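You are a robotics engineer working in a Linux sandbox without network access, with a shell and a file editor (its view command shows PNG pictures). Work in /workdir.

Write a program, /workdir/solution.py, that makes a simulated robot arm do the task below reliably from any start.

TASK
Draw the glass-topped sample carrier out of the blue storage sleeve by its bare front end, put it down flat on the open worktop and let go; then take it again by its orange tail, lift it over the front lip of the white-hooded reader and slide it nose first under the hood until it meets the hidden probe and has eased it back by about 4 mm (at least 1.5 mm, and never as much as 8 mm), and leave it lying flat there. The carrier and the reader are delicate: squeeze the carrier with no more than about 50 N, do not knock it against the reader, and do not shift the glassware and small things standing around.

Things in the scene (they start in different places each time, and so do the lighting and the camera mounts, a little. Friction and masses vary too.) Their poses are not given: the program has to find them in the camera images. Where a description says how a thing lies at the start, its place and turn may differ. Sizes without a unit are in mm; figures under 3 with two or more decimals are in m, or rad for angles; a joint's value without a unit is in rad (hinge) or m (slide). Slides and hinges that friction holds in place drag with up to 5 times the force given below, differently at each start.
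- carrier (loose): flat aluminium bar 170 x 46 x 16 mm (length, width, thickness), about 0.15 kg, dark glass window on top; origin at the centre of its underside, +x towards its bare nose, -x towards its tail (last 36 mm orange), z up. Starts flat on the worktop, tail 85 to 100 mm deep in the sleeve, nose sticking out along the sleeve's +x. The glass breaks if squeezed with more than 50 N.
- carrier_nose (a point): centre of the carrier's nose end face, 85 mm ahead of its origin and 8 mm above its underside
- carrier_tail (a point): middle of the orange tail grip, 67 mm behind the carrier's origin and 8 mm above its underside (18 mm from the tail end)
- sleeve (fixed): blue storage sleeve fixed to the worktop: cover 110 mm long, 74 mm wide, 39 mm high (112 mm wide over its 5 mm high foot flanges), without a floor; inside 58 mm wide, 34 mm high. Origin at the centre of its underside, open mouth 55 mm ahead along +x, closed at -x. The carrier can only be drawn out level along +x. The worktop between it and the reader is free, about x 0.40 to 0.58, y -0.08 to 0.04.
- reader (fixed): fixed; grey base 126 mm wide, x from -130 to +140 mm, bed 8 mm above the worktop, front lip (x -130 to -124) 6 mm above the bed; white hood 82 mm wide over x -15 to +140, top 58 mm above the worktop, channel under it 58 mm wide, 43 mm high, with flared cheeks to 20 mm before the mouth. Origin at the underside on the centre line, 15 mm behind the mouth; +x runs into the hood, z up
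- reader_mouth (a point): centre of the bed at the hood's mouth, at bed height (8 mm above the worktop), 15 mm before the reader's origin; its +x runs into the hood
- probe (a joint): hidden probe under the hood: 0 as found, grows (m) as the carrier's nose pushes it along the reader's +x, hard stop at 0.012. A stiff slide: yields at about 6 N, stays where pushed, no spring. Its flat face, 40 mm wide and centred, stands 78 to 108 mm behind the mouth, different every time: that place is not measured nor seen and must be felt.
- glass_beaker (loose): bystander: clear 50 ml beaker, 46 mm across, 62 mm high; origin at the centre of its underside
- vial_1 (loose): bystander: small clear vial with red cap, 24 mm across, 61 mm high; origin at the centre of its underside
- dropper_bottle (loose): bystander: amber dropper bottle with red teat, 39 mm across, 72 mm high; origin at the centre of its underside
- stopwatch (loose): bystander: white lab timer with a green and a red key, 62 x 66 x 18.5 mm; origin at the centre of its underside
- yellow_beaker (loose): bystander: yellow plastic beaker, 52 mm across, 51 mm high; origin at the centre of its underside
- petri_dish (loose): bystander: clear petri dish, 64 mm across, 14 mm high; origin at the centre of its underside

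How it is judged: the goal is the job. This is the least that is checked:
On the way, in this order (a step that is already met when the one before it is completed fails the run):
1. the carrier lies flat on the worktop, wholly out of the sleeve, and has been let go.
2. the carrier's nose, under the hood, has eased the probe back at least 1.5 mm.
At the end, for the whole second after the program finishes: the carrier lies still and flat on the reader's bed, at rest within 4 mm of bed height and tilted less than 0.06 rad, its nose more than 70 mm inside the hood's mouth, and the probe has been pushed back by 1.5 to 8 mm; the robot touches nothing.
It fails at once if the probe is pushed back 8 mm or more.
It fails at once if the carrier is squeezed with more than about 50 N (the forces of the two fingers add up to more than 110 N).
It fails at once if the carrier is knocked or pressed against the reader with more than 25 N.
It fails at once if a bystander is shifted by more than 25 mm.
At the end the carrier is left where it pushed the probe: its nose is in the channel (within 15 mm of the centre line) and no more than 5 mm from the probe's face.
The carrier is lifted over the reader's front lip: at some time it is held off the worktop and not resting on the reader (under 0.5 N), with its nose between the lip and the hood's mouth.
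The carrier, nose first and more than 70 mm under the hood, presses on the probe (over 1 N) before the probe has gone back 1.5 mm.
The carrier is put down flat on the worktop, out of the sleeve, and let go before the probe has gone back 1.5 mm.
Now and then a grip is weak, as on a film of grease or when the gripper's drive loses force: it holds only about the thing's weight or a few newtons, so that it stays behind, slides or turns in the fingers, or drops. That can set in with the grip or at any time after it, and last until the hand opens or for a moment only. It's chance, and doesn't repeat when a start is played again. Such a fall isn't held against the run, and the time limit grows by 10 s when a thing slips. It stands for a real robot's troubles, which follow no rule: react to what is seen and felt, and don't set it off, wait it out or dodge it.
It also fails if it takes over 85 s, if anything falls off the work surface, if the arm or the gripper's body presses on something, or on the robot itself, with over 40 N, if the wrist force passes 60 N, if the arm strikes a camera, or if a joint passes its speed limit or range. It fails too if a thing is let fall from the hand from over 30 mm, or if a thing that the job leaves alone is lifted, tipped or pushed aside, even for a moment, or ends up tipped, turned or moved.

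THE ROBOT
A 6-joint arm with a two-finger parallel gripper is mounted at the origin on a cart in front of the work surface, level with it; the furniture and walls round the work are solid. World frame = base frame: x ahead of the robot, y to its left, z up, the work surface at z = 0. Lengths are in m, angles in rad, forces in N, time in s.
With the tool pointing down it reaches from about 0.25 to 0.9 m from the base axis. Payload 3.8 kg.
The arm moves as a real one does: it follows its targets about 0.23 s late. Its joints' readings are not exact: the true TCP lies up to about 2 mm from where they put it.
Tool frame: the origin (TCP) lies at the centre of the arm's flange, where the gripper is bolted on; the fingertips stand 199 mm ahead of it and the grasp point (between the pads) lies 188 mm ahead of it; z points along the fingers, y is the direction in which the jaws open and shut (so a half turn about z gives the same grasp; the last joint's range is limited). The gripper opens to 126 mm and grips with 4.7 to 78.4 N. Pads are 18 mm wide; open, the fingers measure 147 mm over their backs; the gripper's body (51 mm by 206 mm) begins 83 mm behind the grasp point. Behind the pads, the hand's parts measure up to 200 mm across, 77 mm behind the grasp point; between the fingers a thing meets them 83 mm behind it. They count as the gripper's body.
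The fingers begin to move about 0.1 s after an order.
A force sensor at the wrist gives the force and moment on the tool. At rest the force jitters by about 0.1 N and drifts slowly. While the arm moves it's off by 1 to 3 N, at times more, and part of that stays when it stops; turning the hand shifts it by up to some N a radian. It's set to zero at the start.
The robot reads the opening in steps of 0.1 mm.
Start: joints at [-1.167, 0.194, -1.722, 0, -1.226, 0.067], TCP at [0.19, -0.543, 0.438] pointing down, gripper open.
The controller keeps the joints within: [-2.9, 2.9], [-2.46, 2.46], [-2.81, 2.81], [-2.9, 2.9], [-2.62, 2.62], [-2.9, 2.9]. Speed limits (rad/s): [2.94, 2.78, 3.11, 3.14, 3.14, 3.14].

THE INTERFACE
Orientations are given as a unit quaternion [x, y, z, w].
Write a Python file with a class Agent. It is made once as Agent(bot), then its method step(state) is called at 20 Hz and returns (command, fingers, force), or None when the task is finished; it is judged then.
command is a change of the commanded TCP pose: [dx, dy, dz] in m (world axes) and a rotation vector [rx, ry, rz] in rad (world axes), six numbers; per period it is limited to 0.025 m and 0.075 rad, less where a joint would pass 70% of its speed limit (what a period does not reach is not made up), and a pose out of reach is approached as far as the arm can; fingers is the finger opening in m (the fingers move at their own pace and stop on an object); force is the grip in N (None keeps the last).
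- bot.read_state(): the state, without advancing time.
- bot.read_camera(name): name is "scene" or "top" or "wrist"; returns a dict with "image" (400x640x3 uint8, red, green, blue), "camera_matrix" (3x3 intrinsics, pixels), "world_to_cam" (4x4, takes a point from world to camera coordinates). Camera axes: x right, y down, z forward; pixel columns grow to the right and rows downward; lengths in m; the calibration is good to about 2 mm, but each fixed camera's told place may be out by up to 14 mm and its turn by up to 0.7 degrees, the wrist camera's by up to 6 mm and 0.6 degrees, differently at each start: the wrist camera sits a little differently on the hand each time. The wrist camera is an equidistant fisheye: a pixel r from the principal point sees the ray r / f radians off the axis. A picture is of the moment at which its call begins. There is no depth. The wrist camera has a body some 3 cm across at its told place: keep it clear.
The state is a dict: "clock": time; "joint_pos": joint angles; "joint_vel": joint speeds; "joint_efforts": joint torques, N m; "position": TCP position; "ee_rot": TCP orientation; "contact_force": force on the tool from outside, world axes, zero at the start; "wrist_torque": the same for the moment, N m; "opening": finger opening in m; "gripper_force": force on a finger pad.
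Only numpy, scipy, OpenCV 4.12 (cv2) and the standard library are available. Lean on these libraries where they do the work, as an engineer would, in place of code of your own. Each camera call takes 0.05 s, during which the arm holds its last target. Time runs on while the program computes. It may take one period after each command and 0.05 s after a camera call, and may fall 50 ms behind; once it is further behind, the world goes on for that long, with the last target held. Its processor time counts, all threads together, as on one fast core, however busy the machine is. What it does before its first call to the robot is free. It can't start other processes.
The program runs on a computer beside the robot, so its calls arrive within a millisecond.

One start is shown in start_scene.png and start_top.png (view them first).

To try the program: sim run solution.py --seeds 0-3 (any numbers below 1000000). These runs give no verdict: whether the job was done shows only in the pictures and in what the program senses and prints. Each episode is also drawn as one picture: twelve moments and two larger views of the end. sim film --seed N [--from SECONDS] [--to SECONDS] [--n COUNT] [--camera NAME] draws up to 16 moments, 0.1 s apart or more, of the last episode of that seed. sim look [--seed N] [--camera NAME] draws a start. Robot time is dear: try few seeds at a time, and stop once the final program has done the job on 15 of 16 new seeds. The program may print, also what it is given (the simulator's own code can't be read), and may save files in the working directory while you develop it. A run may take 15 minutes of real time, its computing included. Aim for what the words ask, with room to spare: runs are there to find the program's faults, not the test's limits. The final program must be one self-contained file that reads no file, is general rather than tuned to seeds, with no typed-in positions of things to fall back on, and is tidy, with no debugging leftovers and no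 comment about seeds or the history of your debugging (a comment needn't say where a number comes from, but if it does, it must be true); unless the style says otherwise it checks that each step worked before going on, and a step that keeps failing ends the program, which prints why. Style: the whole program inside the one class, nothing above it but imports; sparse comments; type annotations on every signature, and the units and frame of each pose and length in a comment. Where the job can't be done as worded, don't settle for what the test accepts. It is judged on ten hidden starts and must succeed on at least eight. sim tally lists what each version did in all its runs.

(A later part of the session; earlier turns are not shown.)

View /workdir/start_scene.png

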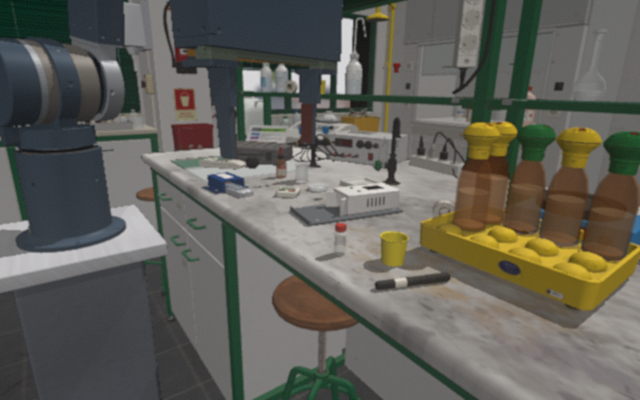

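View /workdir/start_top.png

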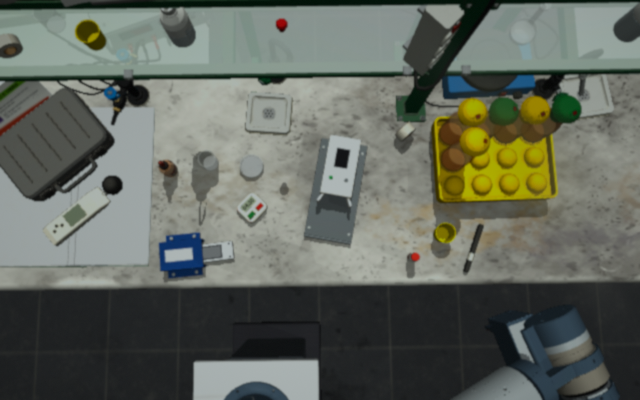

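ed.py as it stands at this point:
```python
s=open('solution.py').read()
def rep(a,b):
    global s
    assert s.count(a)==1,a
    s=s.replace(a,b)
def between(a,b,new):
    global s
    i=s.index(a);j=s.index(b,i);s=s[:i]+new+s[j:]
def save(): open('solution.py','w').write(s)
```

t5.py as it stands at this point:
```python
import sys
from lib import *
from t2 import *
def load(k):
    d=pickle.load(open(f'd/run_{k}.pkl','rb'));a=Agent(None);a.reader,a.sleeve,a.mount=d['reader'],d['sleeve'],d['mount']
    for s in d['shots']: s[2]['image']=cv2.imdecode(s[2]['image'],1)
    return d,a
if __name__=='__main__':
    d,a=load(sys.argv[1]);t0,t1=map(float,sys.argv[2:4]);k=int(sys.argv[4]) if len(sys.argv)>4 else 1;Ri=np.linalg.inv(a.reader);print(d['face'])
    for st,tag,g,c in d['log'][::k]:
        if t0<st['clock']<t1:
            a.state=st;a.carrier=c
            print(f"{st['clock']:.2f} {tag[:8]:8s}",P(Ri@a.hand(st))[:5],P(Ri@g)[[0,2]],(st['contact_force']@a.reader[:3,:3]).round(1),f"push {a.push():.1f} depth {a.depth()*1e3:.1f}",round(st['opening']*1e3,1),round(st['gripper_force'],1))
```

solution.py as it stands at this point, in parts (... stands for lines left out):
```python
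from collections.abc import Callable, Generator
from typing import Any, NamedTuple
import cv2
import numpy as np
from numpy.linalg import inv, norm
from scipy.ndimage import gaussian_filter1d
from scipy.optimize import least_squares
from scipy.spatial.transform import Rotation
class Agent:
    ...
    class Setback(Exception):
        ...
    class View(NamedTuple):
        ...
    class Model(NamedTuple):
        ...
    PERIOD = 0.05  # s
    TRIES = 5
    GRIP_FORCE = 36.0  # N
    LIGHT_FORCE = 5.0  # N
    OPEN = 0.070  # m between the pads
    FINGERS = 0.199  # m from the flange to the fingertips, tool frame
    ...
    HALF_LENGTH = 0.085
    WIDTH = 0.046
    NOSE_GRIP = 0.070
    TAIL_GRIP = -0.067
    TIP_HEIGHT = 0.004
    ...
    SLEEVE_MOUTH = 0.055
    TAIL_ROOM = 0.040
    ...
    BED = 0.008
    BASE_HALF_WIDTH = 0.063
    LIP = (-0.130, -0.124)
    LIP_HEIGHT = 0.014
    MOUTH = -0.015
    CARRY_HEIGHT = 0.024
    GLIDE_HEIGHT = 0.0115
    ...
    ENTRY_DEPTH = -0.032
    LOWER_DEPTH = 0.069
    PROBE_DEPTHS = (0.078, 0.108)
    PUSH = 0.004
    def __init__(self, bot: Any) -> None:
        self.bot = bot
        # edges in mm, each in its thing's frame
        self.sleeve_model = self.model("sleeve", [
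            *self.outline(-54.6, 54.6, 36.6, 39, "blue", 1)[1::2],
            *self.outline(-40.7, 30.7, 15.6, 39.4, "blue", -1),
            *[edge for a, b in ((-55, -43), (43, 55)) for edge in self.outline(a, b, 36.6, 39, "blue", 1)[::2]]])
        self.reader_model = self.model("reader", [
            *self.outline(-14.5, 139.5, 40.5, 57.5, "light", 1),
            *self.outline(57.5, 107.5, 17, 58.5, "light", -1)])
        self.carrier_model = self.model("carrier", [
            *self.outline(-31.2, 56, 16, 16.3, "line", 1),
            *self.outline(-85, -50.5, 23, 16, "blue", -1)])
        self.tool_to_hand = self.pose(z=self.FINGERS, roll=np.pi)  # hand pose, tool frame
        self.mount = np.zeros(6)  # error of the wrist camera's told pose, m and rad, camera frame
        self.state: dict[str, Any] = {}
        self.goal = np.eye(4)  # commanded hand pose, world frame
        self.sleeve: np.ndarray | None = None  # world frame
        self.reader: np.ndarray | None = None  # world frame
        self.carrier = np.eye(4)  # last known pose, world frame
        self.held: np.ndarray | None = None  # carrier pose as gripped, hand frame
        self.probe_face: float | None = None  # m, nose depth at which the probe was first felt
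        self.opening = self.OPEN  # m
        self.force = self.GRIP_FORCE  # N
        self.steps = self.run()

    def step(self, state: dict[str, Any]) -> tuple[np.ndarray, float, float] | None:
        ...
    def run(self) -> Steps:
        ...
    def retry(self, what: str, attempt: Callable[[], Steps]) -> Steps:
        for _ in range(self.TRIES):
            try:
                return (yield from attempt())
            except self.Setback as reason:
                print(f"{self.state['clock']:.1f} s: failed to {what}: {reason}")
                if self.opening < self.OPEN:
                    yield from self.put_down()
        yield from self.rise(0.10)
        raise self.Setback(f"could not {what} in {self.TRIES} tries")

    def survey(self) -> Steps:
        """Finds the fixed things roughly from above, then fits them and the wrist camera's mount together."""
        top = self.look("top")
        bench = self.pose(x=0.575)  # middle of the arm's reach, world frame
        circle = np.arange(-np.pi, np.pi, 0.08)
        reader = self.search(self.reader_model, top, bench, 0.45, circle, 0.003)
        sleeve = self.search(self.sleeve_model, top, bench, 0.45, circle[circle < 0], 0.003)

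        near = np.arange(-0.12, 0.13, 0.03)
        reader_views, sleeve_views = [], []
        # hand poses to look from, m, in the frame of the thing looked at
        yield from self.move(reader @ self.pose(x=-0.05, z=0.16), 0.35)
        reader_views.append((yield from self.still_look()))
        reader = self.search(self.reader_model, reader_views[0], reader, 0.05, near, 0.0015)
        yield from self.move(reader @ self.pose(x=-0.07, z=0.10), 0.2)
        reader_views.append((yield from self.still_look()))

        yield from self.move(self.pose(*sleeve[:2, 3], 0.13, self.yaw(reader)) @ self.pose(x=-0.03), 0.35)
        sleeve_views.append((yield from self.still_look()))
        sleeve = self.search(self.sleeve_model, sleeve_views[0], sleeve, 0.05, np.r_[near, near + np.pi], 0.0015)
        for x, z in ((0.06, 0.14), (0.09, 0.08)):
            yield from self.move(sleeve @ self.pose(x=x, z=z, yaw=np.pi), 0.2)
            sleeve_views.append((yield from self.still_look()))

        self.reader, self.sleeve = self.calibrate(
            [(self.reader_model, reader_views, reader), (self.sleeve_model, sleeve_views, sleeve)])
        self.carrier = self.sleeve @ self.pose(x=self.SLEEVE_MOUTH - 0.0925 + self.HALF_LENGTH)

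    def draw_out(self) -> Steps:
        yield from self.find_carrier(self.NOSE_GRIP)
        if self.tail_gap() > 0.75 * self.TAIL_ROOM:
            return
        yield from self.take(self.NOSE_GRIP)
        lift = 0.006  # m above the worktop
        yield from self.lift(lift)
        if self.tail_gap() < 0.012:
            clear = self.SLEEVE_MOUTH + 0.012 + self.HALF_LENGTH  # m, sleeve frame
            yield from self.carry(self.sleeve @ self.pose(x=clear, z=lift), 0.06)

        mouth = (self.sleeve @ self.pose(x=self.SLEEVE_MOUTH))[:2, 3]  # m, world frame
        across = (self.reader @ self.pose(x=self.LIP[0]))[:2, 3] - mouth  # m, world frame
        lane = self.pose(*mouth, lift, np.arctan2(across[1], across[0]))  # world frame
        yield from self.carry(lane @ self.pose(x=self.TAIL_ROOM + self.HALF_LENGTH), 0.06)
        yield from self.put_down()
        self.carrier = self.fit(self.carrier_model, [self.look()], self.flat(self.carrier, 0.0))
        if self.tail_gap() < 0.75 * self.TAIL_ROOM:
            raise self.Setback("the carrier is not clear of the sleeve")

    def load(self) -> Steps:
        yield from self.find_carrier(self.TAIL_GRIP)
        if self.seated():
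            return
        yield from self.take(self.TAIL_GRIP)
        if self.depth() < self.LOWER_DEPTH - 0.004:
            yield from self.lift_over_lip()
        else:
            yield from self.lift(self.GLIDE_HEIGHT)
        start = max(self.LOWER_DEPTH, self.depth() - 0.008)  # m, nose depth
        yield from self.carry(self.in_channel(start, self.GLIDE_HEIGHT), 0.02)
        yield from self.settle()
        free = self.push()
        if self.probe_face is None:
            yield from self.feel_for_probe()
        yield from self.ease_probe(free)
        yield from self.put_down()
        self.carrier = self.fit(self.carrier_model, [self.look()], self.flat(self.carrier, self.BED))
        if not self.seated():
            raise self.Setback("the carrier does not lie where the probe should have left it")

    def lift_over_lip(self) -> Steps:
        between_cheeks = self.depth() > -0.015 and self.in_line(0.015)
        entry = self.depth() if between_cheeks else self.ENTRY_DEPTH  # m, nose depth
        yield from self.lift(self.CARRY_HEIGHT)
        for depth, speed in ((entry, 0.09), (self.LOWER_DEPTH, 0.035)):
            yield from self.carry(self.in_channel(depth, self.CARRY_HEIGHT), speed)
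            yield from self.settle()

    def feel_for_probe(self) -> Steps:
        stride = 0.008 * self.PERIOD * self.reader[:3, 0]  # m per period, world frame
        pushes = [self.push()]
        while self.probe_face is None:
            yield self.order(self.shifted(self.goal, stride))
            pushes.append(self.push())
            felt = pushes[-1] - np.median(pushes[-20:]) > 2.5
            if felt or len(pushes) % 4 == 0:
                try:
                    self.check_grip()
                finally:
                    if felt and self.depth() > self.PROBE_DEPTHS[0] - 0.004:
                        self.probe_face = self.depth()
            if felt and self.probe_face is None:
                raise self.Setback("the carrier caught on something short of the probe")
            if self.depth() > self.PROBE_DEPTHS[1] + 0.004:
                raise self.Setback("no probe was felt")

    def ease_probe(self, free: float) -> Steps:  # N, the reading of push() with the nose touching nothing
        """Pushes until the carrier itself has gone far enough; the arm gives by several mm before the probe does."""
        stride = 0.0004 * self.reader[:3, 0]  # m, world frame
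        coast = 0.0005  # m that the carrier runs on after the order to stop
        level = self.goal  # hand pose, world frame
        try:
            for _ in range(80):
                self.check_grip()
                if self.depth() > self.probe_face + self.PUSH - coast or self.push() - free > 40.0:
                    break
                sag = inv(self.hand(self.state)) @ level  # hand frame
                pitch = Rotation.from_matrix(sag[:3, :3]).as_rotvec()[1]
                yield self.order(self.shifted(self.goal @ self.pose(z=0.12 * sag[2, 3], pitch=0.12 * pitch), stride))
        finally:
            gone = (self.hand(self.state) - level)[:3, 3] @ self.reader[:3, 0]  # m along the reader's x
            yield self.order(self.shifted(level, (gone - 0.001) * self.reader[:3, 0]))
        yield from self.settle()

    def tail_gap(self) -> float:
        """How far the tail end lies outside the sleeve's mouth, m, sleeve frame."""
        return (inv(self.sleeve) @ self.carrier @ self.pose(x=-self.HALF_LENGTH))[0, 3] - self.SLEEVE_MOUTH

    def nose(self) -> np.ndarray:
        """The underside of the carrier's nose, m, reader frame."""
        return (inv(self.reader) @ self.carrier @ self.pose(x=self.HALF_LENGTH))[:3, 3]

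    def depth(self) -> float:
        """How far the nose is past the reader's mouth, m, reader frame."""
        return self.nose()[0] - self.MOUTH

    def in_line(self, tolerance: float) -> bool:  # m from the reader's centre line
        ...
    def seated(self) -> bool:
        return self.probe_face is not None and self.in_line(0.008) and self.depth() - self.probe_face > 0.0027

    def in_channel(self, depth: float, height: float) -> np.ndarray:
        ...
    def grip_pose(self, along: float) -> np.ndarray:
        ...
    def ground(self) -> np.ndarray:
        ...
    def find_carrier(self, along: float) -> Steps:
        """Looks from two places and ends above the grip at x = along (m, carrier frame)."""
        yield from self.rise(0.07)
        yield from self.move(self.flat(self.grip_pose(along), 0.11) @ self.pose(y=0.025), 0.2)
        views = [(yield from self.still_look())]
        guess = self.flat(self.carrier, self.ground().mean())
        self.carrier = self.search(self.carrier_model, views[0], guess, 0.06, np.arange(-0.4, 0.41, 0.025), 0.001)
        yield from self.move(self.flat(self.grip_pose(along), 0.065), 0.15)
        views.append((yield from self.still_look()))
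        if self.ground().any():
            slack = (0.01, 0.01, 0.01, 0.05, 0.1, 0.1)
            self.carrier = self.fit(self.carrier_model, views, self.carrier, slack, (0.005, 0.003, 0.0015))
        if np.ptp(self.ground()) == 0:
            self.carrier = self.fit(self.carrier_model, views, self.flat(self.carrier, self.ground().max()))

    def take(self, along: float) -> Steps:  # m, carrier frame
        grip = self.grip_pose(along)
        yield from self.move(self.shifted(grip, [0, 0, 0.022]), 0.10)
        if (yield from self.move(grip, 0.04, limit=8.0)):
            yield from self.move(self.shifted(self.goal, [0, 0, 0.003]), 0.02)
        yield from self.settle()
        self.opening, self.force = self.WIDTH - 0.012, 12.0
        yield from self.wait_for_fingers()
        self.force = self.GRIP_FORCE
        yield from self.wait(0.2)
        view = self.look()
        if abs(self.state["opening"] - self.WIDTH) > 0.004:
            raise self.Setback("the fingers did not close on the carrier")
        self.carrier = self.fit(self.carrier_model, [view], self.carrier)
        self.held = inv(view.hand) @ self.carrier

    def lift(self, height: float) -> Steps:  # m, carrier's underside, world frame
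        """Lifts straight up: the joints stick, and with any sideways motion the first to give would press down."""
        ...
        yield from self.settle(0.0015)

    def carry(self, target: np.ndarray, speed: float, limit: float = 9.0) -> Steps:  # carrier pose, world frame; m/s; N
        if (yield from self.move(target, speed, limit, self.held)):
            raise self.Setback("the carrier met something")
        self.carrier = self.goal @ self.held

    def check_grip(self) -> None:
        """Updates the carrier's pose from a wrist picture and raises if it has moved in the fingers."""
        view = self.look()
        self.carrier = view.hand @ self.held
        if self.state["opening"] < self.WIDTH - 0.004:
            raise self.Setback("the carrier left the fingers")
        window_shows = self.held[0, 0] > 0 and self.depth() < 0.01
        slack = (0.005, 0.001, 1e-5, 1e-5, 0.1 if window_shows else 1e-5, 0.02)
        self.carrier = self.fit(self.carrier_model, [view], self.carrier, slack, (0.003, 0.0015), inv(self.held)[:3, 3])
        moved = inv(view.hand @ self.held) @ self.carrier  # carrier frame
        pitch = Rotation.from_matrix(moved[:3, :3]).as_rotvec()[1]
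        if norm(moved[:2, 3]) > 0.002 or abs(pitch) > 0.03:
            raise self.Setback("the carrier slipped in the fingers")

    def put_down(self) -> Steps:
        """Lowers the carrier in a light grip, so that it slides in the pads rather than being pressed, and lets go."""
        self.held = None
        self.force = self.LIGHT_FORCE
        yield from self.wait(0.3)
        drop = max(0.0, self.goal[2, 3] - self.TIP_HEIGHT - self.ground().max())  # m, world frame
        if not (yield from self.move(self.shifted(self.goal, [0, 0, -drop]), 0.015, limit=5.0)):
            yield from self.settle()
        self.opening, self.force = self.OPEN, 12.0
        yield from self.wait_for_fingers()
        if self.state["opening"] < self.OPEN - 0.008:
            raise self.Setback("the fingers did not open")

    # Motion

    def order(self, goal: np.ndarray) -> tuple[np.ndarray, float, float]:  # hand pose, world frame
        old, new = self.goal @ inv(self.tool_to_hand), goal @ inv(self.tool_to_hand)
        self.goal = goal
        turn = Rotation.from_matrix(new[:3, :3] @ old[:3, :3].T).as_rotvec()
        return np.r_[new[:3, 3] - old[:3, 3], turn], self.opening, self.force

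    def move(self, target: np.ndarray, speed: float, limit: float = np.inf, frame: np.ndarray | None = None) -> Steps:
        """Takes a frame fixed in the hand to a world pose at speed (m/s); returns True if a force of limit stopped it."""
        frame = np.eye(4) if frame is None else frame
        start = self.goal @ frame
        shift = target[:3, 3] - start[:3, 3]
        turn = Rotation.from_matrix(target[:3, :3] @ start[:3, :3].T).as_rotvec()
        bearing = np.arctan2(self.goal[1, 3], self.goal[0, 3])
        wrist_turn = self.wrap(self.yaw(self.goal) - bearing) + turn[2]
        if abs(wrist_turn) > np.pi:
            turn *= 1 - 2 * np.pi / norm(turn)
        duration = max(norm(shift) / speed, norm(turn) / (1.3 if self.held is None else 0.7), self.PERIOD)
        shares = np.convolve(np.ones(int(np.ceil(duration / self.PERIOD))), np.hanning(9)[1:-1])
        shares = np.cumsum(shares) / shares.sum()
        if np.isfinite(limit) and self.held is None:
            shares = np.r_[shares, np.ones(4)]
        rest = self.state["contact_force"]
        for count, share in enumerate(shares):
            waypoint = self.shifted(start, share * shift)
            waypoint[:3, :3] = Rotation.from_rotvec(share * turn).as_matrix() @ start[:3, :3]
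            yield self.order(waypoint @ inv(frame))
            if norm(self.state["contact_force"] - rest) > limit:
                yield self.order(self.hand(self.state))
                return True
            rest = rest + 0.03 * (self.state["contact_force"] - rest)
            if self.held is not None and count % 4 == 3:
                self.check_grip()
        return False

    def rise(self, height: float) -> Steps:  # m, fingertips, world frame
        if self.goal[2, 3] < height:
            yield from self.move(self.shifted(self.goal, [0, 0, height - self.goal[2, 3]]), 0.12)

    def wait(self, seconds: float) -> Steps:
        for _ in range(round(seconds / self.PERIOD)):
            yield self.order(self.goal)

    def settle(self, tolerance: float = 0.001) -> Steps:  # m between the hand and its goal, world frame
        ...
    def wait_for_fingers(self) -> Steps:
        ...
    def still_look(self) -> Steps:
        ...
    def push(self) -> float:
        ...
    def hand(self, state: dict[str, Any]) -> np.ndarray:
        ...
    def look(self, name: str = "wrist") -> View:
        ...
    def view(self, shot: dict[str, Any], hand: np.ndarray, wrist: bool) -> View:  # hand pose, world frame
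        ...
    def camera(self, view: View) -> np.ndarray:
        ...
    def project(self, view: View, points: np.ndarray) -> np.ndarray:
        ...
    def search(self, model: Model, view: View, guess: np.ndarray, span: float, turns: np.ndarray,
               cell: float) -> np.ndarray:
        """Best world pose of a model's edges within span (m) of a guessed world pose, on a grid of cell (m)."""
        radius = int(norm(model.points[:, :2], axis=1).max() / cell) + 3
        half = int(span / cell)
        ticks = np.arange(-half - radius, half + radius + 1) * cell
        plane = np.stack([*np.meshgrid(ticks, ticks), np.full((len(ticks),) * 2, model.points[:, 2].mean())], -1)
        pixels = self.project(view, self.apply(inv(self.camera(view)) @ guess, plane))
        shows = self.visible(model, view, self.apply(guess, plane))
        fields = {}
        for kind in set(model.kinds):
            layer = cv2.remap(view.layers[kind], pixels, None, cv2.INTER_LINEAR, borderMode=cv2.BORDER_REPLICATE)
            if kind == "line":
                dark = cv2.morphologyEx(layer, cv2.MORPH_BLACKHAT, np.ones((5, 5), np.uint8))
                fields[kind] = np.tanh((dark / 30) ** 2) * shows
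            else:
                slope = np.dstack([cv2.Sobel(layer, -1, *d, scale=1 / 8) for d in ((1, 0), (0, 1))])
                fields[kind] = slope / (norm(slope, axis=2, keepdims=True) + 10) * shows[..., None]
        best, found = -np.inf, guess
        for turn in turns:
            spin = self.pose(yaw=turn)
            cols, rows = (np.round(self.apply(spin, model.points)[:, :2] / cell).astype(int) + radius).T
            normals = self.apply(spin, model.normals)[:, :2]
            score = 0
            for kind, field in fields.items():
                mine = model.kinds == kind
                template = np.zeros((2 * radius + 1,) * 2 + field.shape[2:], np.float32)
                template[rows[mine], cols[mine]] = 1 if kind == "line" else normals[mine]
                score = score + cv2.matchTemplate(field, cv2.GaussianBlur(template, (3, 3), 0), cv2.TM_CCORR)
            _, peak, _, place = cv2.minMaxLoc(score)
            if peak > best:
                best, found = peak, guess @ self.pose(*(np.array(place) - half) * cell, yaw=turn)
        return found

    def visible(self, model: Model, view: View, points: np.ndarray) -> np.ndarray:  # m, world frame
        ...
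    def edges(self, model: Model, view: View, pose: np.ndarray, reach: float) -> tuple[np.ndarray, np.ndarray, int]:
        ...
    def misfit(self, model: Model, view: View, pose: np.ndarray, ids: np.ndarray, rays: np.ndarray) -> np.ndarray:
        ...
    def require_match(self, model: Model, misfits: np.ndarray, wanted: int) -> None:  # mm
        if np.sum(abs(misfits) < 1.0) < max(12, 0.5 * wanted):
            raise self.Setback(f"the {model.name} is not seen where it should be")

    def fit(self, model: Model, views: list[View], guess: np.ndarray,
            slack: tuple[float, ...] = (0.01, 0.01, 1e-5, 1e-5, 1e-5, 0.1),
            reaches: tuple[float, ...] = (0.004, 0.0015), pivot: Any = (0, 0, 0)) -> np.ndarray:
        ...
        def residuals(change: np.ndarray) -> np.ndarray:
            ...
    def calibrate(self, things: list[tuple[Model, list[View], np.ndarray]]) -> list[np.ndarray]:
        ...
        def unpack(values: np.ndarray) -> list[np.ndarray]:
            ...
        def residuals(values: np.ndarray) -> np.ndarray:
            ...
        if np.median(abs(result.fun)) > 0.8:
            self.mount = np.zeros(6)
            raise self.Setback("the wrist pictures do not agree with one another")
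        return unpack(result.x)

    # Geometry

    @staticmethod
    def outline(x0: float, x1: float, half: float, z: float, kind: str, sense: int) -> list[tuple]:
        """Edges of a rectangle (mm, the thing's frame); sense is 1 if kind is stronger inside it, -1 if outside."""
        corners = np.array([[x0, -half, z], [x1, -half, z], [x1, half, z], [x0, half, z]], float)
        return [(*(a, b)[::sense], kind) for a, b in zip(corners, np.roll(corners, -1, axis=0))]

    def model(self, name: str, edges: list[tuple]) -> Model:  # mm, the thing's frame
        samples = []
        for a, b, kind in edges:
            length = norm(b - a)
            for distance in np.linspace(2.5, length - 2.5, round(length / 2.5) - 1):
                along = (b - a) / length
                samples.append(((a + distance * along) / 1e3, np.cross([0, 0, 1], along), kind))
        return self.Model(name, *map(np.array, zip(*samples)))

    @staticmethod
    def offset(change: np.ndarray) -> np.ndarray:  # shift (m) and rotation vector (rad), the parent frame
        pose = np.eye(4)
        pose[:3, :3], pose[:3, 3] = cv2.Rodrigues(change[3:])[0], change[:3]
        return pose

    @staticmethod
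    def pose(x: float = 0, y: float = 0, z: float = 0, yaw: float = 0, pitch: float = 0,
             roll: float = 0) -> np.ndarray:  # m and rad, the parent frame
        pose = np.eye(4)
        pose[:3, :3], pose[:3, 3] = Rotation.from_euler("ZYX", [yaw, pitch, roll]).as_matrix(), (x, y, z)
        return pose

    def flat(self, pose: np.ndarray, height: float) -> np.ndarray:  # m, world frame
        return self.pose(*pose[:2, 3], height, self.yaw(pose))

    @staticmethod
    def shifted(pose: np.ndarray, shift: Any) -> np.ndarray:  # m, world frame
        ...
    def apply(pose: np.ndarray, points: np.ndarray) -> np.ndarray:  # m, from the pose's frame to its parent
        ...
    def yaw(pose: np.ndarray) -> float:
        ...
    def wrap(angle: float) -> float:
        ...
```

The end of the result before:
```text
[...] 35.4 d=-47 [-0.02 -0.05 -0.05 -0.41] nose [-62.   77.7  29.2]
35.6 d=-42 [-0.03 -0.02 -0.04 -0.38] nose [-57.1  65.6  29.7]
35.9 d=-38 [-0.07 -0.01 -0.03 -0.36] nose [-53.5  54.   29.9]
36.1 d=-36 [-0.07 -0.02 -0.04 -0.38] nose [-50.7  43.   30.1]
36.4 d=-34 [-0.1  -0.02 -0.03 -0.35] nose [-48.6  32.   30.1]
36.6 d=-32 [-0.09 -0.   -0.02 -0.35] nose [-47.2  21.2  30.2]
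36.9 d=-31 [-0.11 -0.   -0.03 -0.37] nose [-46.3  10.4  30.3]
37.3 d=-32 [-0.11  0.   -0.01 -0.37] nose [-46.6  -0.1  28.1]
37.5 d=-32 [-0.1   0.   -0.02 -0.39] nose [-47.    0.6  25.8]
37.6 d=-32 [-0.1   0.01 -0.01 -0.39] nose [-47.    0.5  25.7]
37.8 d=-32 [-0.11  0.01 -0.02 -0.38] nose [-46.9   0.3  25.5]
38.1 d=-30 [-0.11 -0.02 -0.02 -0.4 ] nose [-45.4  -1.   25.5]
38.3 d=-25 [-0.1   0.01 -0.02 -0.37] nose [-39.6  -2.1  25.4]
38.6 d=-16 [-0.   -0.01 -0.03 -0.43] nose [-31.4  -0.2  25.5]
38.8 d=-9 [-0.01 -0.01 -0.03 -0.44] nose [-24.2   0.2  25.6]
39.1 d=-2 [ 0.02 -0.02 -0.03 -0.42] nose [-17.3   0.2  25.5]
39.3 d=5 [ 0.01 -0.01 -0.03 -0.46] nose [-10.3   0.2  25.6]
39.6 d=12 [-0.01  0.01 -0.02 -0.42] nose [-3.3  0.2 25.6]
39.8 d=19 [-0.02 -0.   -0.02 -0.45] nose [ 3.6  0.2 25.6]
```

```bash
cd /workdir; python3 - <<'E'
from ed import *
rep('''                if self.opening < self.OPEN:
''','''                yield from self.halt()
                if self.opening < self.OPEN:
''')
between("    def lift_over_lip(","    def tail_gap(",'''    def lift_over_lip(self) -> Steps:
        between_cheeks = self.depth() > -0.015 and self.in_line(0.015)
        entry = self.in_channel(self.depth() if between_cheeks else self.ENTRY_DEPTH, self.CARRY_HEIGHT)
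        yield from self.lift(self.CARRY_HEIGHT)
        away = inv(entry) @ self.carrier  # frame of the entry pose
        if abs(away[1, 3]) > 0.02:
            # come level with the entry pose first, so that the nose swings in short of the cheeks
            yield from self.carry(entry @ self.pose(x=-0.003, y=away[1, 3] / 2, yaw=self.yaw(away) / 2), 0.10)
        yield from self.carry(entry, 0.09)
        yield from self.settle()
        yield from self.carry(self.in_channel(self.LOWER_DEPTH, self.CARRY_HEIGHT), 0.04)
        yield from self.settle()

    def feel_for_probe(self) -> Steps:
        stride = 0.008 * self.PERIOD * self.reader[:3, 0]  # m per period, world frame
        pushes = [self.push()]
        while self.probe_face is None:
            yield self.order(self.shifted(self.goal, stride))
            pushes.append(self.push())
            felt = min(pushes[-1] - np.median(pushes[-20:], axis=0)) > 3.0
            if felt or len(pushes) % 4 == 0:
                try:
                    self.check_grip()
                finally:
                    if felt and self.depth() > self.PROBE_DEPTHS[0] - 0.004:
                        self.probe_face = self.depth()
            if felt and self.probe_face is None:
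                raise self.Setback("the carrier caught on something short of the probe")
            if self.depth() > self.PROBE_DEPTHS[1] + 0.004:
                raise self.Setback("no probe was felt")

    def ease_probe(self, free: np.ndarray) -> Steps:  # N, the reading of push() with the nose touching nothing
        """Pushes until the carrier itself has gone far enough; the arm gives by several mm before the probe does."""
        axis = self.reader[:3, 0]
        coast = 0.0005  # m that the carrier runs on after the order to stop
        level = self.goal  # hand pose, world frame
        for _ in range(80):
            self.check_grip()
            if self.depth() > self.probe_face + self.PUSH - coast:
                gone = (self.hand(self.state) - level)[:3, 3] @ axis  # m along the reader's x
                yield self.order(self.shifted(level, gone * axis))
                yield from self.settle()
                return
            if max(self.push() - free) > 40.0:
                break
            sag = inv(self.hand(self.state)) @ level  # hand frame
            pitch = Rotation.from_matrix(sag[:3, :3]).as_rotvec()[1]
            yield self.order(self.shifted(self.goal @ self.pose(z=0.12 * sag[2, 3], pitch=0.12 * pitch), 0.0004 * axis))
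        raise self.Setback("the probe does not yield")

''')
rep("self.probe_face > 0.0027","self.probe_face > 0.0025")
rep('''        self.held = inv(view.hand) @ self.carrier

    def lift''','''        self.held = inv(view.hand) @ self.carrier
        self.held_pitch = self.shift_in_hand(view)[4]

    def lift''')
rep('''        self.probe_face: float''','''        self.held_pitch = 0.0  # rad, the carrier's apparent pitch in the fingers when just gripped
        self.probe_face: float''')
between("    def check_grip(","    def put_down(",'''    def shift_in_hand(self, view: View) -> np.ndarray:
        """Updates the carrier's pose and returns its change since the grip: m and rad, carrier frame."""
        self.carrier = expected = view.hand @ self.held
        pitch_shows = self.held[0, 0] > 0 and self.depth() < 0.01
        slack = (0.005, 0.001, 1e-5, 1e-5, 0.1 if pitch_shows else 1e-5, 0.02)
        self.carrier = self.fit(self.carrier_model, [view], expected, slack, (0.003, 0.0015), inv(self.held)[:3, 3])
        moved = inv(expected) @ self.carrier
        return np.r_[moved[:3, 3], Rotation.from_matrix(moved[:3, :3]).as_rotvec()]

    def check_grip(self) -> None:
        shift = self.shift_in_hand(self.look())
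        if self.state["opening"] < self.WIDTH - 0.004:
            raise self.Setback("the carrier left the fingers")
        if norm(shift[:2]) > 0.0015 or shift[4] - self.held_pitch > 0.035:
            raise self.Setback("the carrier slipped in the fingers")

''')
between("    def move(","    def rise(",'''    def move(self, target: np.ndarray, speed: float, limit: float = np.inf, frame: np.ndarray | None = None) -> Steps:
        """Takes a frame fixed in the hand to a world pose at speed (m/s). True if a force over limit (N) stopped it."""
        frame = np.eye(4) if frame is None else frame
        start = self.goal @ frame
        way = self.difference(target, start)
        wrist = self.wrap(self.yaw(self.goal) - np.arctan2(self.goal[1, 3], self.goal[0, 3]))
        if abs(wrist + way[5]) > np.pi:  # turn the other way round, to keep the last joint in range
            way[3:] *= 1 - 2 * np.pi / norm(way[3:])
        duration = max(norm(way[:3]) / speed, norm(way[3:]) / (1.3 if self.held is None else 0.7), self.PERIOD)
        shares = np.convolve(np.ones(int(np.ceil(duration / self.PERIOD))), np.hanning(9)[1:-1])
        shares = np.cumsum(shares) / shares.sum()
        if np.isfinite(limit) and self.held is None:  # keep watch while the arm catches up
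            shares = np.r_[shares, np.ones(4)]
        rest = self.state["contact_force"]
        for count, share in enumerate(shares):
            yield self.order(self.advanced(start, share * way) @ inv(frame))
            if norm(self.state["contact_force"] - rest) > limit:
                yield from self.halt()
                return True
            rest = rest + 0.03 * (self.state["contact_force"] - rest)
            if self.held is not None and count % 4 == 3:
                self.check_grip()
        return False

    def halt(self) -> Steps:
        """Takes the goal back to where the hand is, in as few periods as the controller allows."""
        way = self.difference(self.hand(self.state), self.goal)
        periods = 1 + int(max(norm(way[:3]) / 0.018, norm(way[3:]) / 0.06))
        for _ in range(periods):
            yield self.order(self.advanced(self.goal, way / periods))

''')
between("    def order(","    def move(",'''    def order(self, goal: np.ndarray) -> tuple[np.ndarray, float, float]:  # hand pose, world frame
        command = self.difference(goal @ inv(self.tool_to_hand), self.goal @ inv(self.tool_to_hand))
        self.goal = goal
        return command, self.opening, self.force

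''')
between("    def push(","    def hand(",'''    def push(self) -> np.ndarray:
        """The hand's push along the reader's x, N, told twice: by the wrist's force and by its moment."""
        return np.array([-self.state["contact_force"] @ self.reader[:3, 0],
                         self.state["wrist_torque"] @ self.reader[:3, 1] / (self.FINGERS - self.TIP_HEIGHT)])

''')
rep('''    @staticmethod
    def apply(''','''    @staticmethod
    def difference(end: np.ndarray, start: np.ndarray) -> np.ndarray:
        """Shift (m) and rotation vector (rad) between two world poses, world axes."""
        return np.r_[end[:3, 3] - start[:3, 3], Rotation.from_matrix(end[:3, :3] @ start[:3, :3].T).as_rotvec()]

    def advanced(self, pose: np.ndarray, way: np.ndarray) -> np.ndarray:  # m and rad, world frame
        pose = self.shifted(pose, way[:3])
        pose[:3, :3] = Rotation.from_rotvec(way[3:]).as_matrix() @ pose[:3, :3]
        return pose

    @staticmethod
    def apply(''')
rep("self.pose(x=-0.07, z=0.10)","self.pose(x=-0.085, z=0.115)")
save()
E
sed -i 's/push {a.push():.1f}/push {a.push()[1]:.1f}/' t5.py
cat solution.py devtail.py > dev.py; sim run dev.py --seeds 2-5
```

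```text
seed 2: ran (49.92 s, 2.17 s of it while the program computed)
  peaks (forces smoothed over 0.04 s; joint_speed as a share of its limit): {'wrist_N': 1.79, 'joint_speed': 0.45}
  printed:
    15.2 s: failed to draw the carrier out: the fingers did not close on the carrier
    22.9 s: failed to draw the carrier out: the fingers did not close on the carrier
    30.5 s: failed to draw the carrier out: the fingers did not close on the carrier
    38.2 s: failed to draw the carrier out: the fingers did not close on the carrier
    45.8 s: failed to draw the carrier out: the fingers did not close on the carrier
    Giving up: could not draw the carrier out in 5 tries
    key 65051 end 48.6
    forces {}
    reader [589.2, -247.0, 0.0, -11.2, 0.0, 0.0] sleeve [448.6, 163.4, 0.0, -101.9, 0.0, 0.0] mount [-1.5 -2.4 -3.9  3.6 -2.5  0.1] carrier/reader [-218.0, 296.5, 0.0, -92.3, -0.0, 0.0]
seed 3: ran (53.72 s, 1.47 s of it while the program computed)
  peaks (forces smoothed over 0.04 s; joint_speed as a share of its limit): {'wrist_N': 12.18, 'joint_speed': 0.45}
  printed:
    held [69.3, -0.0, -4.5, -179.7, -0.1, -0.0] 0.0457 36.0
    held [66.8, -0.5, -4.5, -0.0, 0.0, -0.0] 0.0457 36.0
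    Probe felt 90.0 mm in, eased back 4.2 mm
    key 82556 end 52.3
    forces {'ease_probe': (12.2, 46.1), 'put_down': (7.8, 50.4), '': (7.1, 51.2)}
    reader [594.9, -271.4, 0.0, -2.5, 0.0, 0.0] sleeve [422.2, 189.7, 0.0, -87.5, 0.0, 0.0] mount [-0.4  1.3  0.9  5.1  1.4  0.1] carrier/reader [-5.9, 0.9, 8.0, 0.1, -0.0, 0.0]
seed 4: ran (51.32 s, 1.52 s of it while the program computed)
  peaks (forces smoothed over 0.04 s; joint_speed as a share of its limit): {'wrist_N': 12.2, 'joint_speed': 0.45}
  printed:
    held [69.4, -0.2, -4.5, -179.7, -0.1, -0.0] 0.0457 36.0
    held [66.9, -0.6, -4.5, 0.1, 0.0, -0.0] 0.0457 36.0
    Probe felt 89.5 mm in, eased back 3.8 mm
    key 51688 end 49.9
    forces {'ease_probe': (12.5, 46.3), 'put_down': (11.6, 46.8), '': (7.2, 48.9)}
    reader [608.0, -255.6, 0.0, -3.2, 0.0, 0.0] sleeve [497.8, 177.6, 0.0, -101.7, 0.0, 0.0] mount [ 0.6  3.7 -6.5  3.2 -2.7  1.1] carrier/reader [-6.8, 0.7, 8.0, 0.2, 0.0, 0.0]
seed 5: ran (50.85 s, 1.65 s of it while the program computed)
  peaks (forces smoothed over 0.04 s; joint_speed as a share of its limit): {'wrist_N': 6.81, 'joint_speed': 0.45}
  printed:
    held [69.9, 0.3, -4.5, -180.0, -0.1, -0.0] 0.0457 36.0
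    held [67.6, -0.1, -4.5, -0.1, 0.0, -0.0] 0.0457 36.0
    Probe felt 90.2 mm in, eased back 4.0 mm
    key 78996 end 49.4
    forces {'ease_probe': (6.6, 45.7), 'put_down': (6.1, 45.9), '': (4.2, 48.3)}
    reader [538.6, -223.0, 0.0, -9.1, 0.0, 0.0] sleeve [450.8, 181.4, 0.0, -96.3, 0.0, 0.0] mount [-1.9  5.2 -3.2 -1.1 -1.3 -0.8] carrier/reader [-5.9, 0.3, 8.0, 0.1, -0.0, 0.0]
seed 2 drawn, picture: /workdir/pics/film_13_2.png
seed 3 drawn, picture: /workdir/pics/film_13_3.png
seed 4 drawn, picture: /workdir/pics/film_13_4.png
seed 5 drawn, picture: /workdir/pics/film_13_5.png
4 run
```

```bash
cd /workdir; cat > t8.py <<'E'
from t5 import *
d,a=load(sys.argv[1]);t0,t1=map(float,sys.argv[2:4]);n=int(sys.argv[4]) if len(sys.argv)>4 else 6
S=[s for s in d['shots'] if t0<s[0]<t1];S=[S[int(i)] for i in np.unique(np.linspace(0,len(S)-1,n).round())]
ims=[]
for t,tag,c,hand,car,held in S:
    v=a.view(c,hand,True);im=c['image'].copy()
    if held is not None: car=hand@held
    for p in a.project(v,a.apply(np.linalg.inv(a.camera(v))@car,a.carrier_model.points)): cv2.circle(im,(int(round(p[0])),int(round(p[1]))),0,(255,0,0))
    cv2.putText(im,f'{t:.1f} {tag}',(5,390),0,.6,(255,255,0));ims.append(im);print(t,P(np.linalg.inv(a.sleeve)@car),P(np.linalg.inv(a.reader)@car))
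if len(ims)%2: ims.append(ims[0]*0)
cv2.imwrite('m.png',np.vstack([np.hstack(ims[i:i+2]) for i in range(0,len(ims),2)])[...,::-1])
E
python3 t8.py 65051 9 18.9; python3 t5.py 65051 14 16 2
```

View /workdir/m.png

```text
9.8833 [ 252.47 -405.21    0.    101.91    0.      0.  ] [-625.88  128.15    0.     11.17    0.      0.  ]
11.0 [47.5 -0.   0.   0.   0.   0. ] [-218.06  327.88    0.    -90.74    0.      0.  ]
12.4667 [79.5   1.    0.   -1.43  0.    0.  ] [-217.48  295.87    0.    -92.17    0.      0.  ]
15.2167 [78.95  0.38  0.   -1.59 -0.    0.  ] [-218.08  296.42    0.    -92.33   -0.      0.  ]
18.7667 [78.95  0.38  0.   -1.59 -0.    0.  ] [-218.08  296.42    0.    -92.33   -0.      0.  ]
None
14.07 take     [-221.15  226.09    7.74   87.55   -0.04] [-220.93    4.  ] [-0.8  0.6 -0.1] push -0.1 depth -206.5 70.0 0.0
14.17 take     [-221.27  226.03    5.59   87.55   -0.03] [-220.93    4.  ] [-0.7  0.6  0.1] push -0.1 depth -206.5 70.0 0.0
14.27 take     [-221.12  226.08    4.77   87.55   -0.04] [-220.93    4.  ] [-1.1  0.7 -0. ] push -0.1 depth -206.5 70.0 0.0
14.37 take     [-220.9   226.27    4.63   87.57   -0.06] [-220.93    4.  ] [-0.9  0.6 -0.1] push -0.1 depth -206.5 70.0 0.0
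14.47 take     [-220.87  226.7     4.6    87.62   -0.06] [-220.93    4.  ] [-1.1  0.7  0.1] push -0.1 depth -206.5 70.0 0.0
14.57 take     [-220.89  226.9     4.56   87.65   -0.06] [-220.93    4.  ] [-1.   0.7  0.1] push -0.1 depth -206.5 70.0 0.0
14.67 take     [-220.94  226.93    4.49   87.65   -0.06] [-220.93    4.  ] [-0.9  0.9  0.2] push -0.1 depth -206.5 56.1 0.0
14.77 take     [-220.97  226.93    4.44   87.65   -0.06] [-220.93    4.  ] [-1.   0.6  0. ] push -0.0 depth -206.5 38.0 0.0
14.87 take     [-221.    226.91    4.39   87.65   -0.06] [-220.93    4.  ] [-1.   0.6  0. ] push -0.0 depth -206.5 34.5 0.0
14.97 take     [-220.99  226.91    4.4    87.65   -0.06] [-220.93    4.  ] [-1.   0.6 -0. ] push -0.0 depth -206.5 34.1 0.0
15.07 take     [-221.    226.92    4.39   87.65   -0.06] [-220.93    4.  ] [-1.1  0.7  0.1] push -0.1 depth -206.5 34.1 0.0
15.17 take     [-221.01  226.9     4.38   87.65   -0.06] [-220.93    4.  ] [-1.1  0.7  0. ] push -0.0 depth -206.5 34.1 0.0
15.32 put_down [-221.01  226.92    4.38   87.66   -0.06] [-221.      4.38] [-1.   0.7  0.1] push -0.1 depth -206.5 34.1 0.0
15.42 put_down [-221.03  226.9     4.37   87.65   -0.06] [-221.      4.38] [-1.   0.6 -0. ] push -0.1 depth -206.5 34.1 0.0
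15.52 put_down [-221.    226.92    4.38   87.65   -0.06] [-221.      4.38] [-1.1  0.6  0.1] push -0.0 depth -206.5 34.1 0.0
15.62 put_down [-221.    226.91    4.38   87.65   -0.06] [-221.      4.37] [-1.1  0.7  0.1] push 0.0 depth -206.5 34.1 0.0
15.72 put_down [-221.01  226.92    4.38   87.65   -0.06] [-221.      4.24] [-1.   0.6  0.1] push -0.1 depth -206.5 34.1 0.0
15.82 put_down [-220.99  226.91    4.38   87.65   -0.06] [-221.      4.06] [-1.   0.7  0.1] push -0.1 depth -206.5 34.1 0.0
15.92 put_down [-221.01  226.91    4.37   87.65   -0.06] [-221.    4.] [-1.2  0.7  0.1] push -0.1 depth -206.5 34.1 0.0
```

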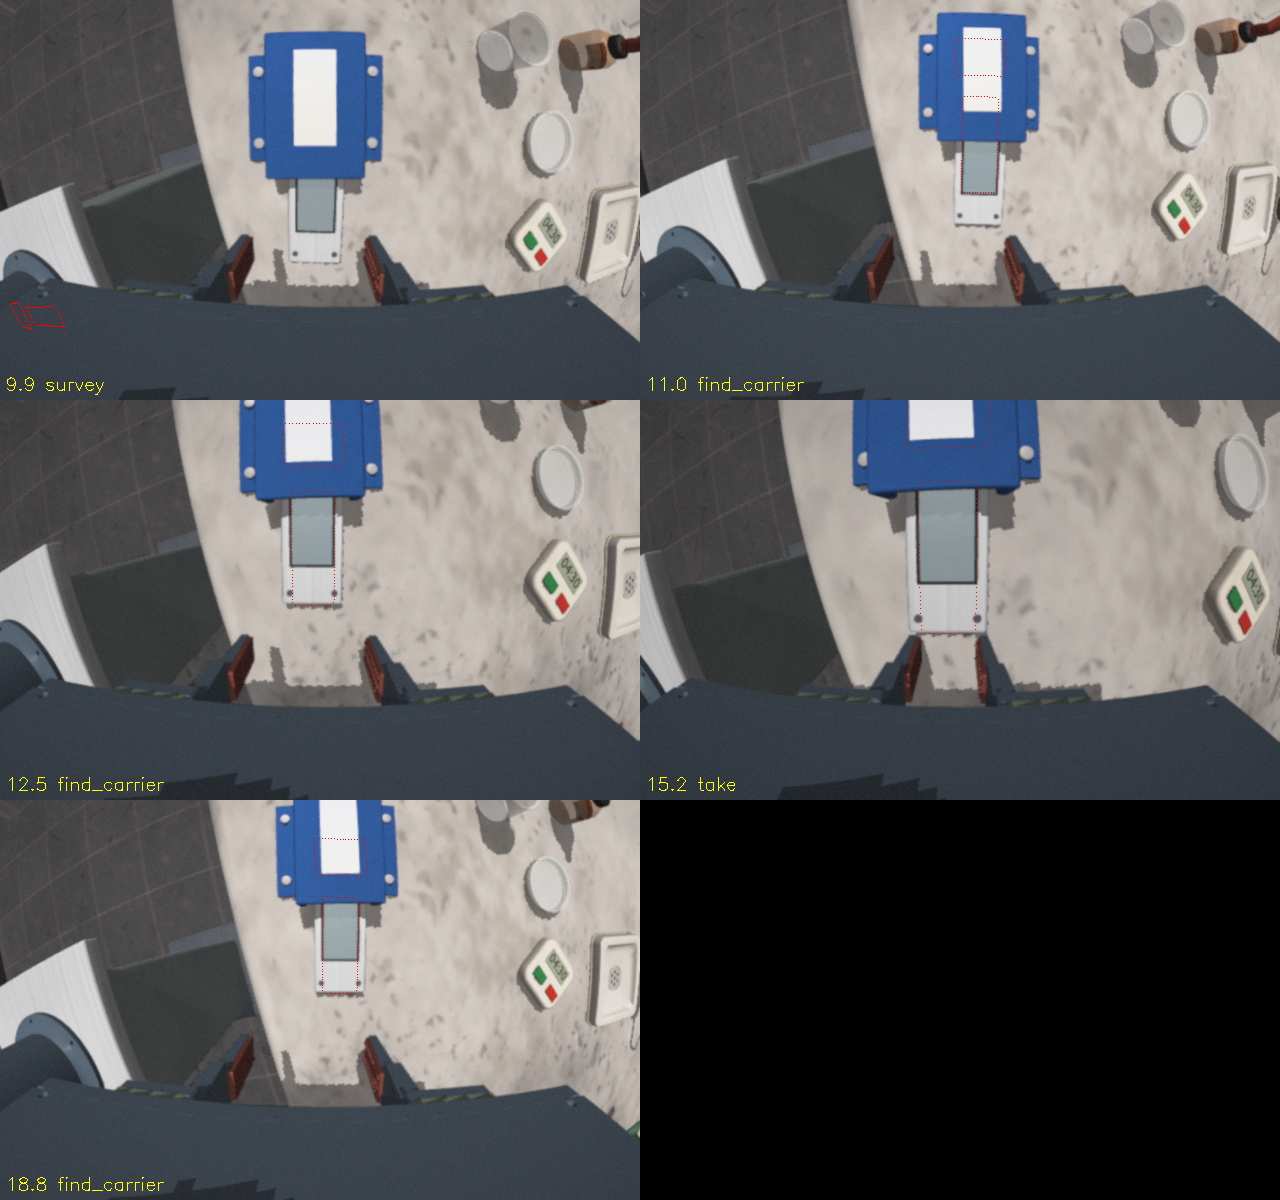

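```bash
cd /workdir; python3 - <<'E'
from ed import *
rep('''                fields[kind] = np.tanh((dark / 30) ** 2) * shows
''','''                # below zero where no line is, so that a line that should show and doesn't counts against a pose
                fields[kind] = (np.tanh((4 * dark / (dark + layer + 1)) ** 2) - 0.35) * shows
''')
rep("max(12, 0.5 * wanted)","max(12, 0.7 * wanted)")
rep("views[0], guess, 0.06, np.arange(-0.4, 0.41, 0.025), 0.001)","views[0], guess, self.doubt, turns, 0.001)")
rep('''        guess = self.flat(self.carrier, self.ground().mean())
''','''        guess = self.flat(self.carrier, self.ground().mean())
        turns = np.arange(-0.4, 0.41, 0.025)
''')
rep('''        self.held: np''','''        self.doubt = 0.018  # m, how far from that pose to look for the carrier, world frame
        self.held: np''')
rep('''                yield from self.halt()
                if self.opening''','''                self.doubt = 0.06
                yield from self.halt()
                if self.opening''')
save()
E
cat > t9.py <<'E'
from t5 import *
for f in sorted(glob.glob('d/run_*')):
    d,a=load(f[6:-4]);S=[s for s in d['shots'] if s[1]=='find_carrier'][:8];fr=[]
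    a.require_match=lambda m,r,w:fr.append(round(np.sum(abs(r)<1)/w,2))
    for s,s2 in zip(S[::2],S[1::2]):
        v=a.view(s[2],s[3],True);v2=a.view(s2[2],s2[3],True);g=a.flat(s[4],0)
        c=a.search(a.carrier_model,v,g,0.06,np.arange(-0.4,0.41,0.025),0.001)
        c2=a.fit(a.carrier_model,[v,v2],c);a.fit(a.carrier_model,[v,v2],c2@a.pose(x=0.03));a.fit(a.carrier_model,[v,v2],c2@a.pose(x=-0.02))
        c6=a.fit(a.carrier_model,[v,v2],c,(0.01, 0.01, 0.01, 0.05, 0.1, 0.1), (0.005, 0.003, 0.0015))
        print(f,round(s[0]),P(np.linalg.inv(g)@c)[[0,1,3]],P(np.linalg.inv(c)@c2)[[0,1,3]],np.array(fr[-4:-1]),'6dof',P(np.linalg.inv(c2)@c6))
E
python3 t9.py; python3 t6.py 82556 51688 78996
```

```text
d/run_51688.pkl 11 [ 1. -1.  0.] [ 0.15  0.25 -1.07] [1.   0.63 0.62] 6dof [-0.36 -0.34  1.64 -0.04 -0.18 -1.24]
d/run_51688.pkl 26 [ 1. -0.  0.] [-0.47  0.02  0.07] [1.   0.37 0.47] 6dof [ 0.    0.12  0.02  0.01 -0.77  0.46]
d/run_65051.pkl 11 [ 1.    1.   -1.43] [ 0.02  0.2  -0.1 ] [1.   0.74 0.63] 6dof [-0.6  -0.25  2.81 -0.04  0.85 -0.77]
d/run_65051.pkl 19 [-31.   0.   0.] [0.37 0.02 0.04] [1.   0.74 0.64] 6dof [-0.64 -0.67  3.67 -0.04  1.1  -2.32]
d/run_65051.pkl 26 [-30.  -0.   0.] [-0.38 -0.06  0.1 ] [1.   0.74 0.64] 6dof [-0.67 -0.37  3.72 -0.04  1.3  -1.18]
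d/run_65051.pkl 34 [-30.   0.   0.] [-0.37  0.09 -0.17] [1.   0.74 0.64] 6dof [-0.6  -0.71  3.59 -0.01  0.88 -2.38]
d/run_69650.pkl 11 [4. 2. 0.] [ 0.32 -0.63  0.66] [1.   0.61 0.65] 6dof [-0.25 -0.44  1.09 -0.07 -0.86 -1.65]
d/run_69650.pkl 27 [ 0. -0.  0.] [0.18 0.02 0.04] [1.   0.42 0.45] 6dof [-0.01 -0.16  0.06  0.03 -1.25 -0.61]
d/run_74327.pkl 12 [-3.    0.   -1.43] [-0.32 -0.48  1.1 ] [1.   0.62 0.57] 6dof [-0.61 -0.03  2.61  0.01 -0.27 -0.13]
d/run_74327.pkl 27 [0. 0. 0.] [0.2  0.37 0.05] [1.   0.43 0.5 ] 6dof [-0.03  0.2  -0.13 -0.   -0.67  0.74]
d/run_78996.pkl 11 [-7. -1.  0.] [ 0.01  0.71 -1.49] [1.   0.56 0.51] 6dof [-0.75 -0.12  3.44  0.03  0.32 -0.05]
d/run_78996.pkl 26 [-0.  0.  0.] [ 0.58  0.04 -0.06] [1.   0.36 0.51] 6dof [-0.05  0.04 -0.13  0.03 -1.37  0.17]
d/run_82556.pkl 11 [-6. -1.  0.] [-0.38  0.62 -1.17] [1.   0.52 0.52] 6dof [-0.91  0.13  3.97 -0.03  0.3   0.61]
d/run_82556.pkl 26 [0. 0. 0.] [ 0.28 -0.15  0.03] [1.   0.42 0.42] 6dof [-0.02  0.01 -0.09  0.01 -0.78  0.04]
82556 max dev x,y,yaw,pitch [0.25 0.23 0.28 1.04] min match 1.0 | vs hood dx 0.1 0.5 nose y -0.4 1.3 | push 4.4 0.35
51688 max dev x,y,yaw,pitch [0.44 0.14 0.16 1.34] min match 1.0 | vs hood dx -0.0 0.2 nose y -0.0 1.5 | push 4.0 -0.03
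78996 max dev x,y,yaw,pitch [0.2  0.07 0.06 0.96] min match 1.0 | vs hood dx 0.2 0.3 nose y -0.1 1.0 | push 4.2 -0.01
```

```bash
cd /workdir; cat > t10.py <<'E'
from t5 import *
import collections
acc=collections.defaultdict(list)
for f in sorted(glob.glob('d/run_*')):
    d,a=load(f[6:-4]);S=[s for s in d['shots'] if s[1]=='find_carrier'][2:4];m=a.carrier_model
    if '65051' in f: continue
    V=[a.view(s[2],s[3],True) for s in S];c=a.fit(m,V,a.flat(S[1][4],0))
    for v in V:
        ids,rays,w=a.edges(m,v,c,0.0015);r=a.misfit(m,v,c,ids,rays)
        for i,x in zip(ids,r): acc[('xy'[int(abs(m.normals[i,1]))],round(1e3*m.points[i]@abs(m.normals[i]),1))].append(x*m.normals[i].sum())
for k in sorted(acc): print(k,np.median(acc[k]).round(2),np.std(acc[k]).round(2))
E
python3 t10.py
```

```text
('x', np.float64(-85.0)) 0.44 0.19
('x', np.float64(-50.5)) -0.39 0.17
('x', np.float64(-31.2)) 0.26 0.19
('x', np.float64(56.0)) -0.22 0.1
('y', np.float64(-23.0)) 0.07 0.21
('y', np.float64(-16.0)) -0.12 0.14
('y', np.float64(16.0)) 0.1 0.13
('y', np.float64(23.0)) -0.0 0.19
```

```bash
cd /workdir; python3 - <<'E'
from ed import *
rep('self.outline(-31.2, 56, 16,','self.outline(-31, 55.8, 16.1,');rep('self.outline(-85, -50.5,','self.outline(-84.6, -50.9,')
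save()
E
cat >> devtail.py <<'E'
def _fault(s,st,r):
    if not hasattr(s,'todo'): s.todo=list(s.FAULT); s.on=None
    if s.on is None and s.todo and s.held is not None and eval(s.todo[0][0],globals(),dict(s=s)):
        s.on=s.todo.pop(0); print(f"inject {s.on} at {st['clock']:.1f}")
    if s.on is not None:
        if r[1]>0.06: s.on=None
        else: return r[0],s.on[1],s.on[2]
    return r
Agent.fault=_fault
E
mk(){ (cat solution.py devtail.py; echo "Agent.FAULT=$2") > $1; }
mk fa.py '[("s.tag==\"draw_out\" and s.tail_gap()>-0.06",0.05,4.7),("s.tag==\"lift_over_lip\" and s.depth()>-0.03",0.05,4.7)]'
mk fb.py '[("s.tag==\"lift_over_lip\" and abs((inv(s.reader)@s.carrier)[1,3])<0.09",0.04595,4.7),("s.tag==\"feel_for_probe\"",0.04595,4.7)]'
sim run fa.py --seeds 2; sim run fb.py --seeds 6
```

```text
seed 2: ran (90.2 s, 2.3 s of it while the program computed)
  peaks (forces smoothed over 0.04 s; joint_speed as a share of its limit): {'wrist_N': 25.56, 'joint_speed': 0.45}
  printed:
    held [69.3, 0.7, -4.5, -179.9, -0.1, -0.0] 0.0457 36.0
    inject ('s.tag=="draw_out" and s.tail_gap()>-0.06', 0.05, 4.7) at 16.9
    17.1 s: failed to draw the carrier out: the carrier slipped in the fingers
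    held [69.6, 0.5, -4.5, 180.0, -0.0, -0.0] 0.0457 36.0
    held [66.3, 0.1, -4.6, -0.2, 0.1, -0.0] 0.0457 36.0
    40.5 s: failed to load the reader: the carrier slipped in the fingers
    held [66.4, 0.2, -4.5, -0.1, 0.0, -0.0] 0.0457 36.0
    49.7 s: failed to load the reader: the carrier slipped in the fingers
    held [66.5, 0.3, -4.5, -0.1, 0.0, -0.0] 0.0457 36.0
    inject ('s.tag=="lift_over_lip" and s.depth()>-0.03', 0.05, 4.7) at 63.3
    63.6 s: failed to load the reader: the carrier is not seen where it should be
    held [66.5, 0.4, -4.5, -0.1, 0.0, -0.0] 0.0457 36.0
    key 65051 end 84.0
    forces {'put_down': (28.8, 42.8), 'ease_probe': (12.4, 83.7)}
    reader [589.2, -247.0, 0.0, -11.2, 0.0, 0.0] sleeve [448.6, 163.4, 0.0, -101.9, 0.0, 0.0] mount [-1.5 -2.4 -3.9  3.7 -2.5  0. ] carrier/reader [-7.6, 0.2, 11.2, 0.0, 0.2, 0.0]
    Probe felt 89.3 mm in, eased back 4.0 mm
    key 65051 end 88.7
    forces {'put_down': (28.8, 42.8), 'ease_probe': (12.4, 83.7), '': (7.1, 87.6)}
    reader [589.2, -247.0, 0.0, -11.2, 0.0, 0.0] sleeve [448.6, 163.4, 0.0, -101.9, 0.0, 0.0] mount [-1.5 -2.4 -3.9  3.7 -2.5  0. ] carrier/reader [-6.8, 0.2, 8.0, 0.1, 0.0, 0.0]
seed 2 drawn, picture: /workdir/pics/film_14_2.png
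1 run
seed 6: ran (81.93 s, 2.03 s of it while the program computed)
  peaks (forces smoothed over 0.04 s; joint_speed as a share of its limit): {'wrist_N': 12.24, 'joint_speed': 0.45}
  printed:
    held [69.4, -0.1, -4.5, -179.8, -0.1, -0.0] 0.0457 36.0
    held [66.6, -0.4, -4.5, 0.1, 0.0, -0.0] 0.0457 36.0
    inject ('s.tag=="lift_over_lip" and abs((inv(s.reader)@s.carrier)[1,3])<0.09', 0.04595, 4.7) at 34.6
    34.8 s: failed to load the reader: the carrier slipped in the fingers
    held [66.3, 0.6, -4.4, 0.2, 0.0, 3.3] 0.0459 10.8
    43.7 s: failed to load the reader: the carrier slipped in the fingers
    held [66.2, 0.1, -4.4, -0.1, 0.0, 3.4] 0.0457 36.0
    inject ('s.tag=="feel_for_probe"', 0.04595, 4.7) at 59.7
    62.2 s: failed to load the reader: the carrier slipped in the fingers
    held [66.7, 0.1, -4.5, 0.5, 0.1, -0.0] 0.0457 36.0
    Probe felt 77.0 mm in, eased back 3.8 mm
    key 83324 end 80.3
    forces {'ease_probe': (12.2, 75.5), '': (9.2, 62.2), 'put_down': (11.6, 76.2)}
    reader [592.4, -291.0, 0.0, 5.2, 0.0, 0.0] sleeve [457.7, 174.9, 0.0, -93.4, 0.0, 0.0] mount [-1.6  0.2  1.6  4.3 -1.1 -0.4] carrier/reader [-19.2, 0.6, 8.0, 0.1, 0.0, 0.0]
seed 6 drawn, picture: /workdir/pics/film_15_6.png
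1 run
```

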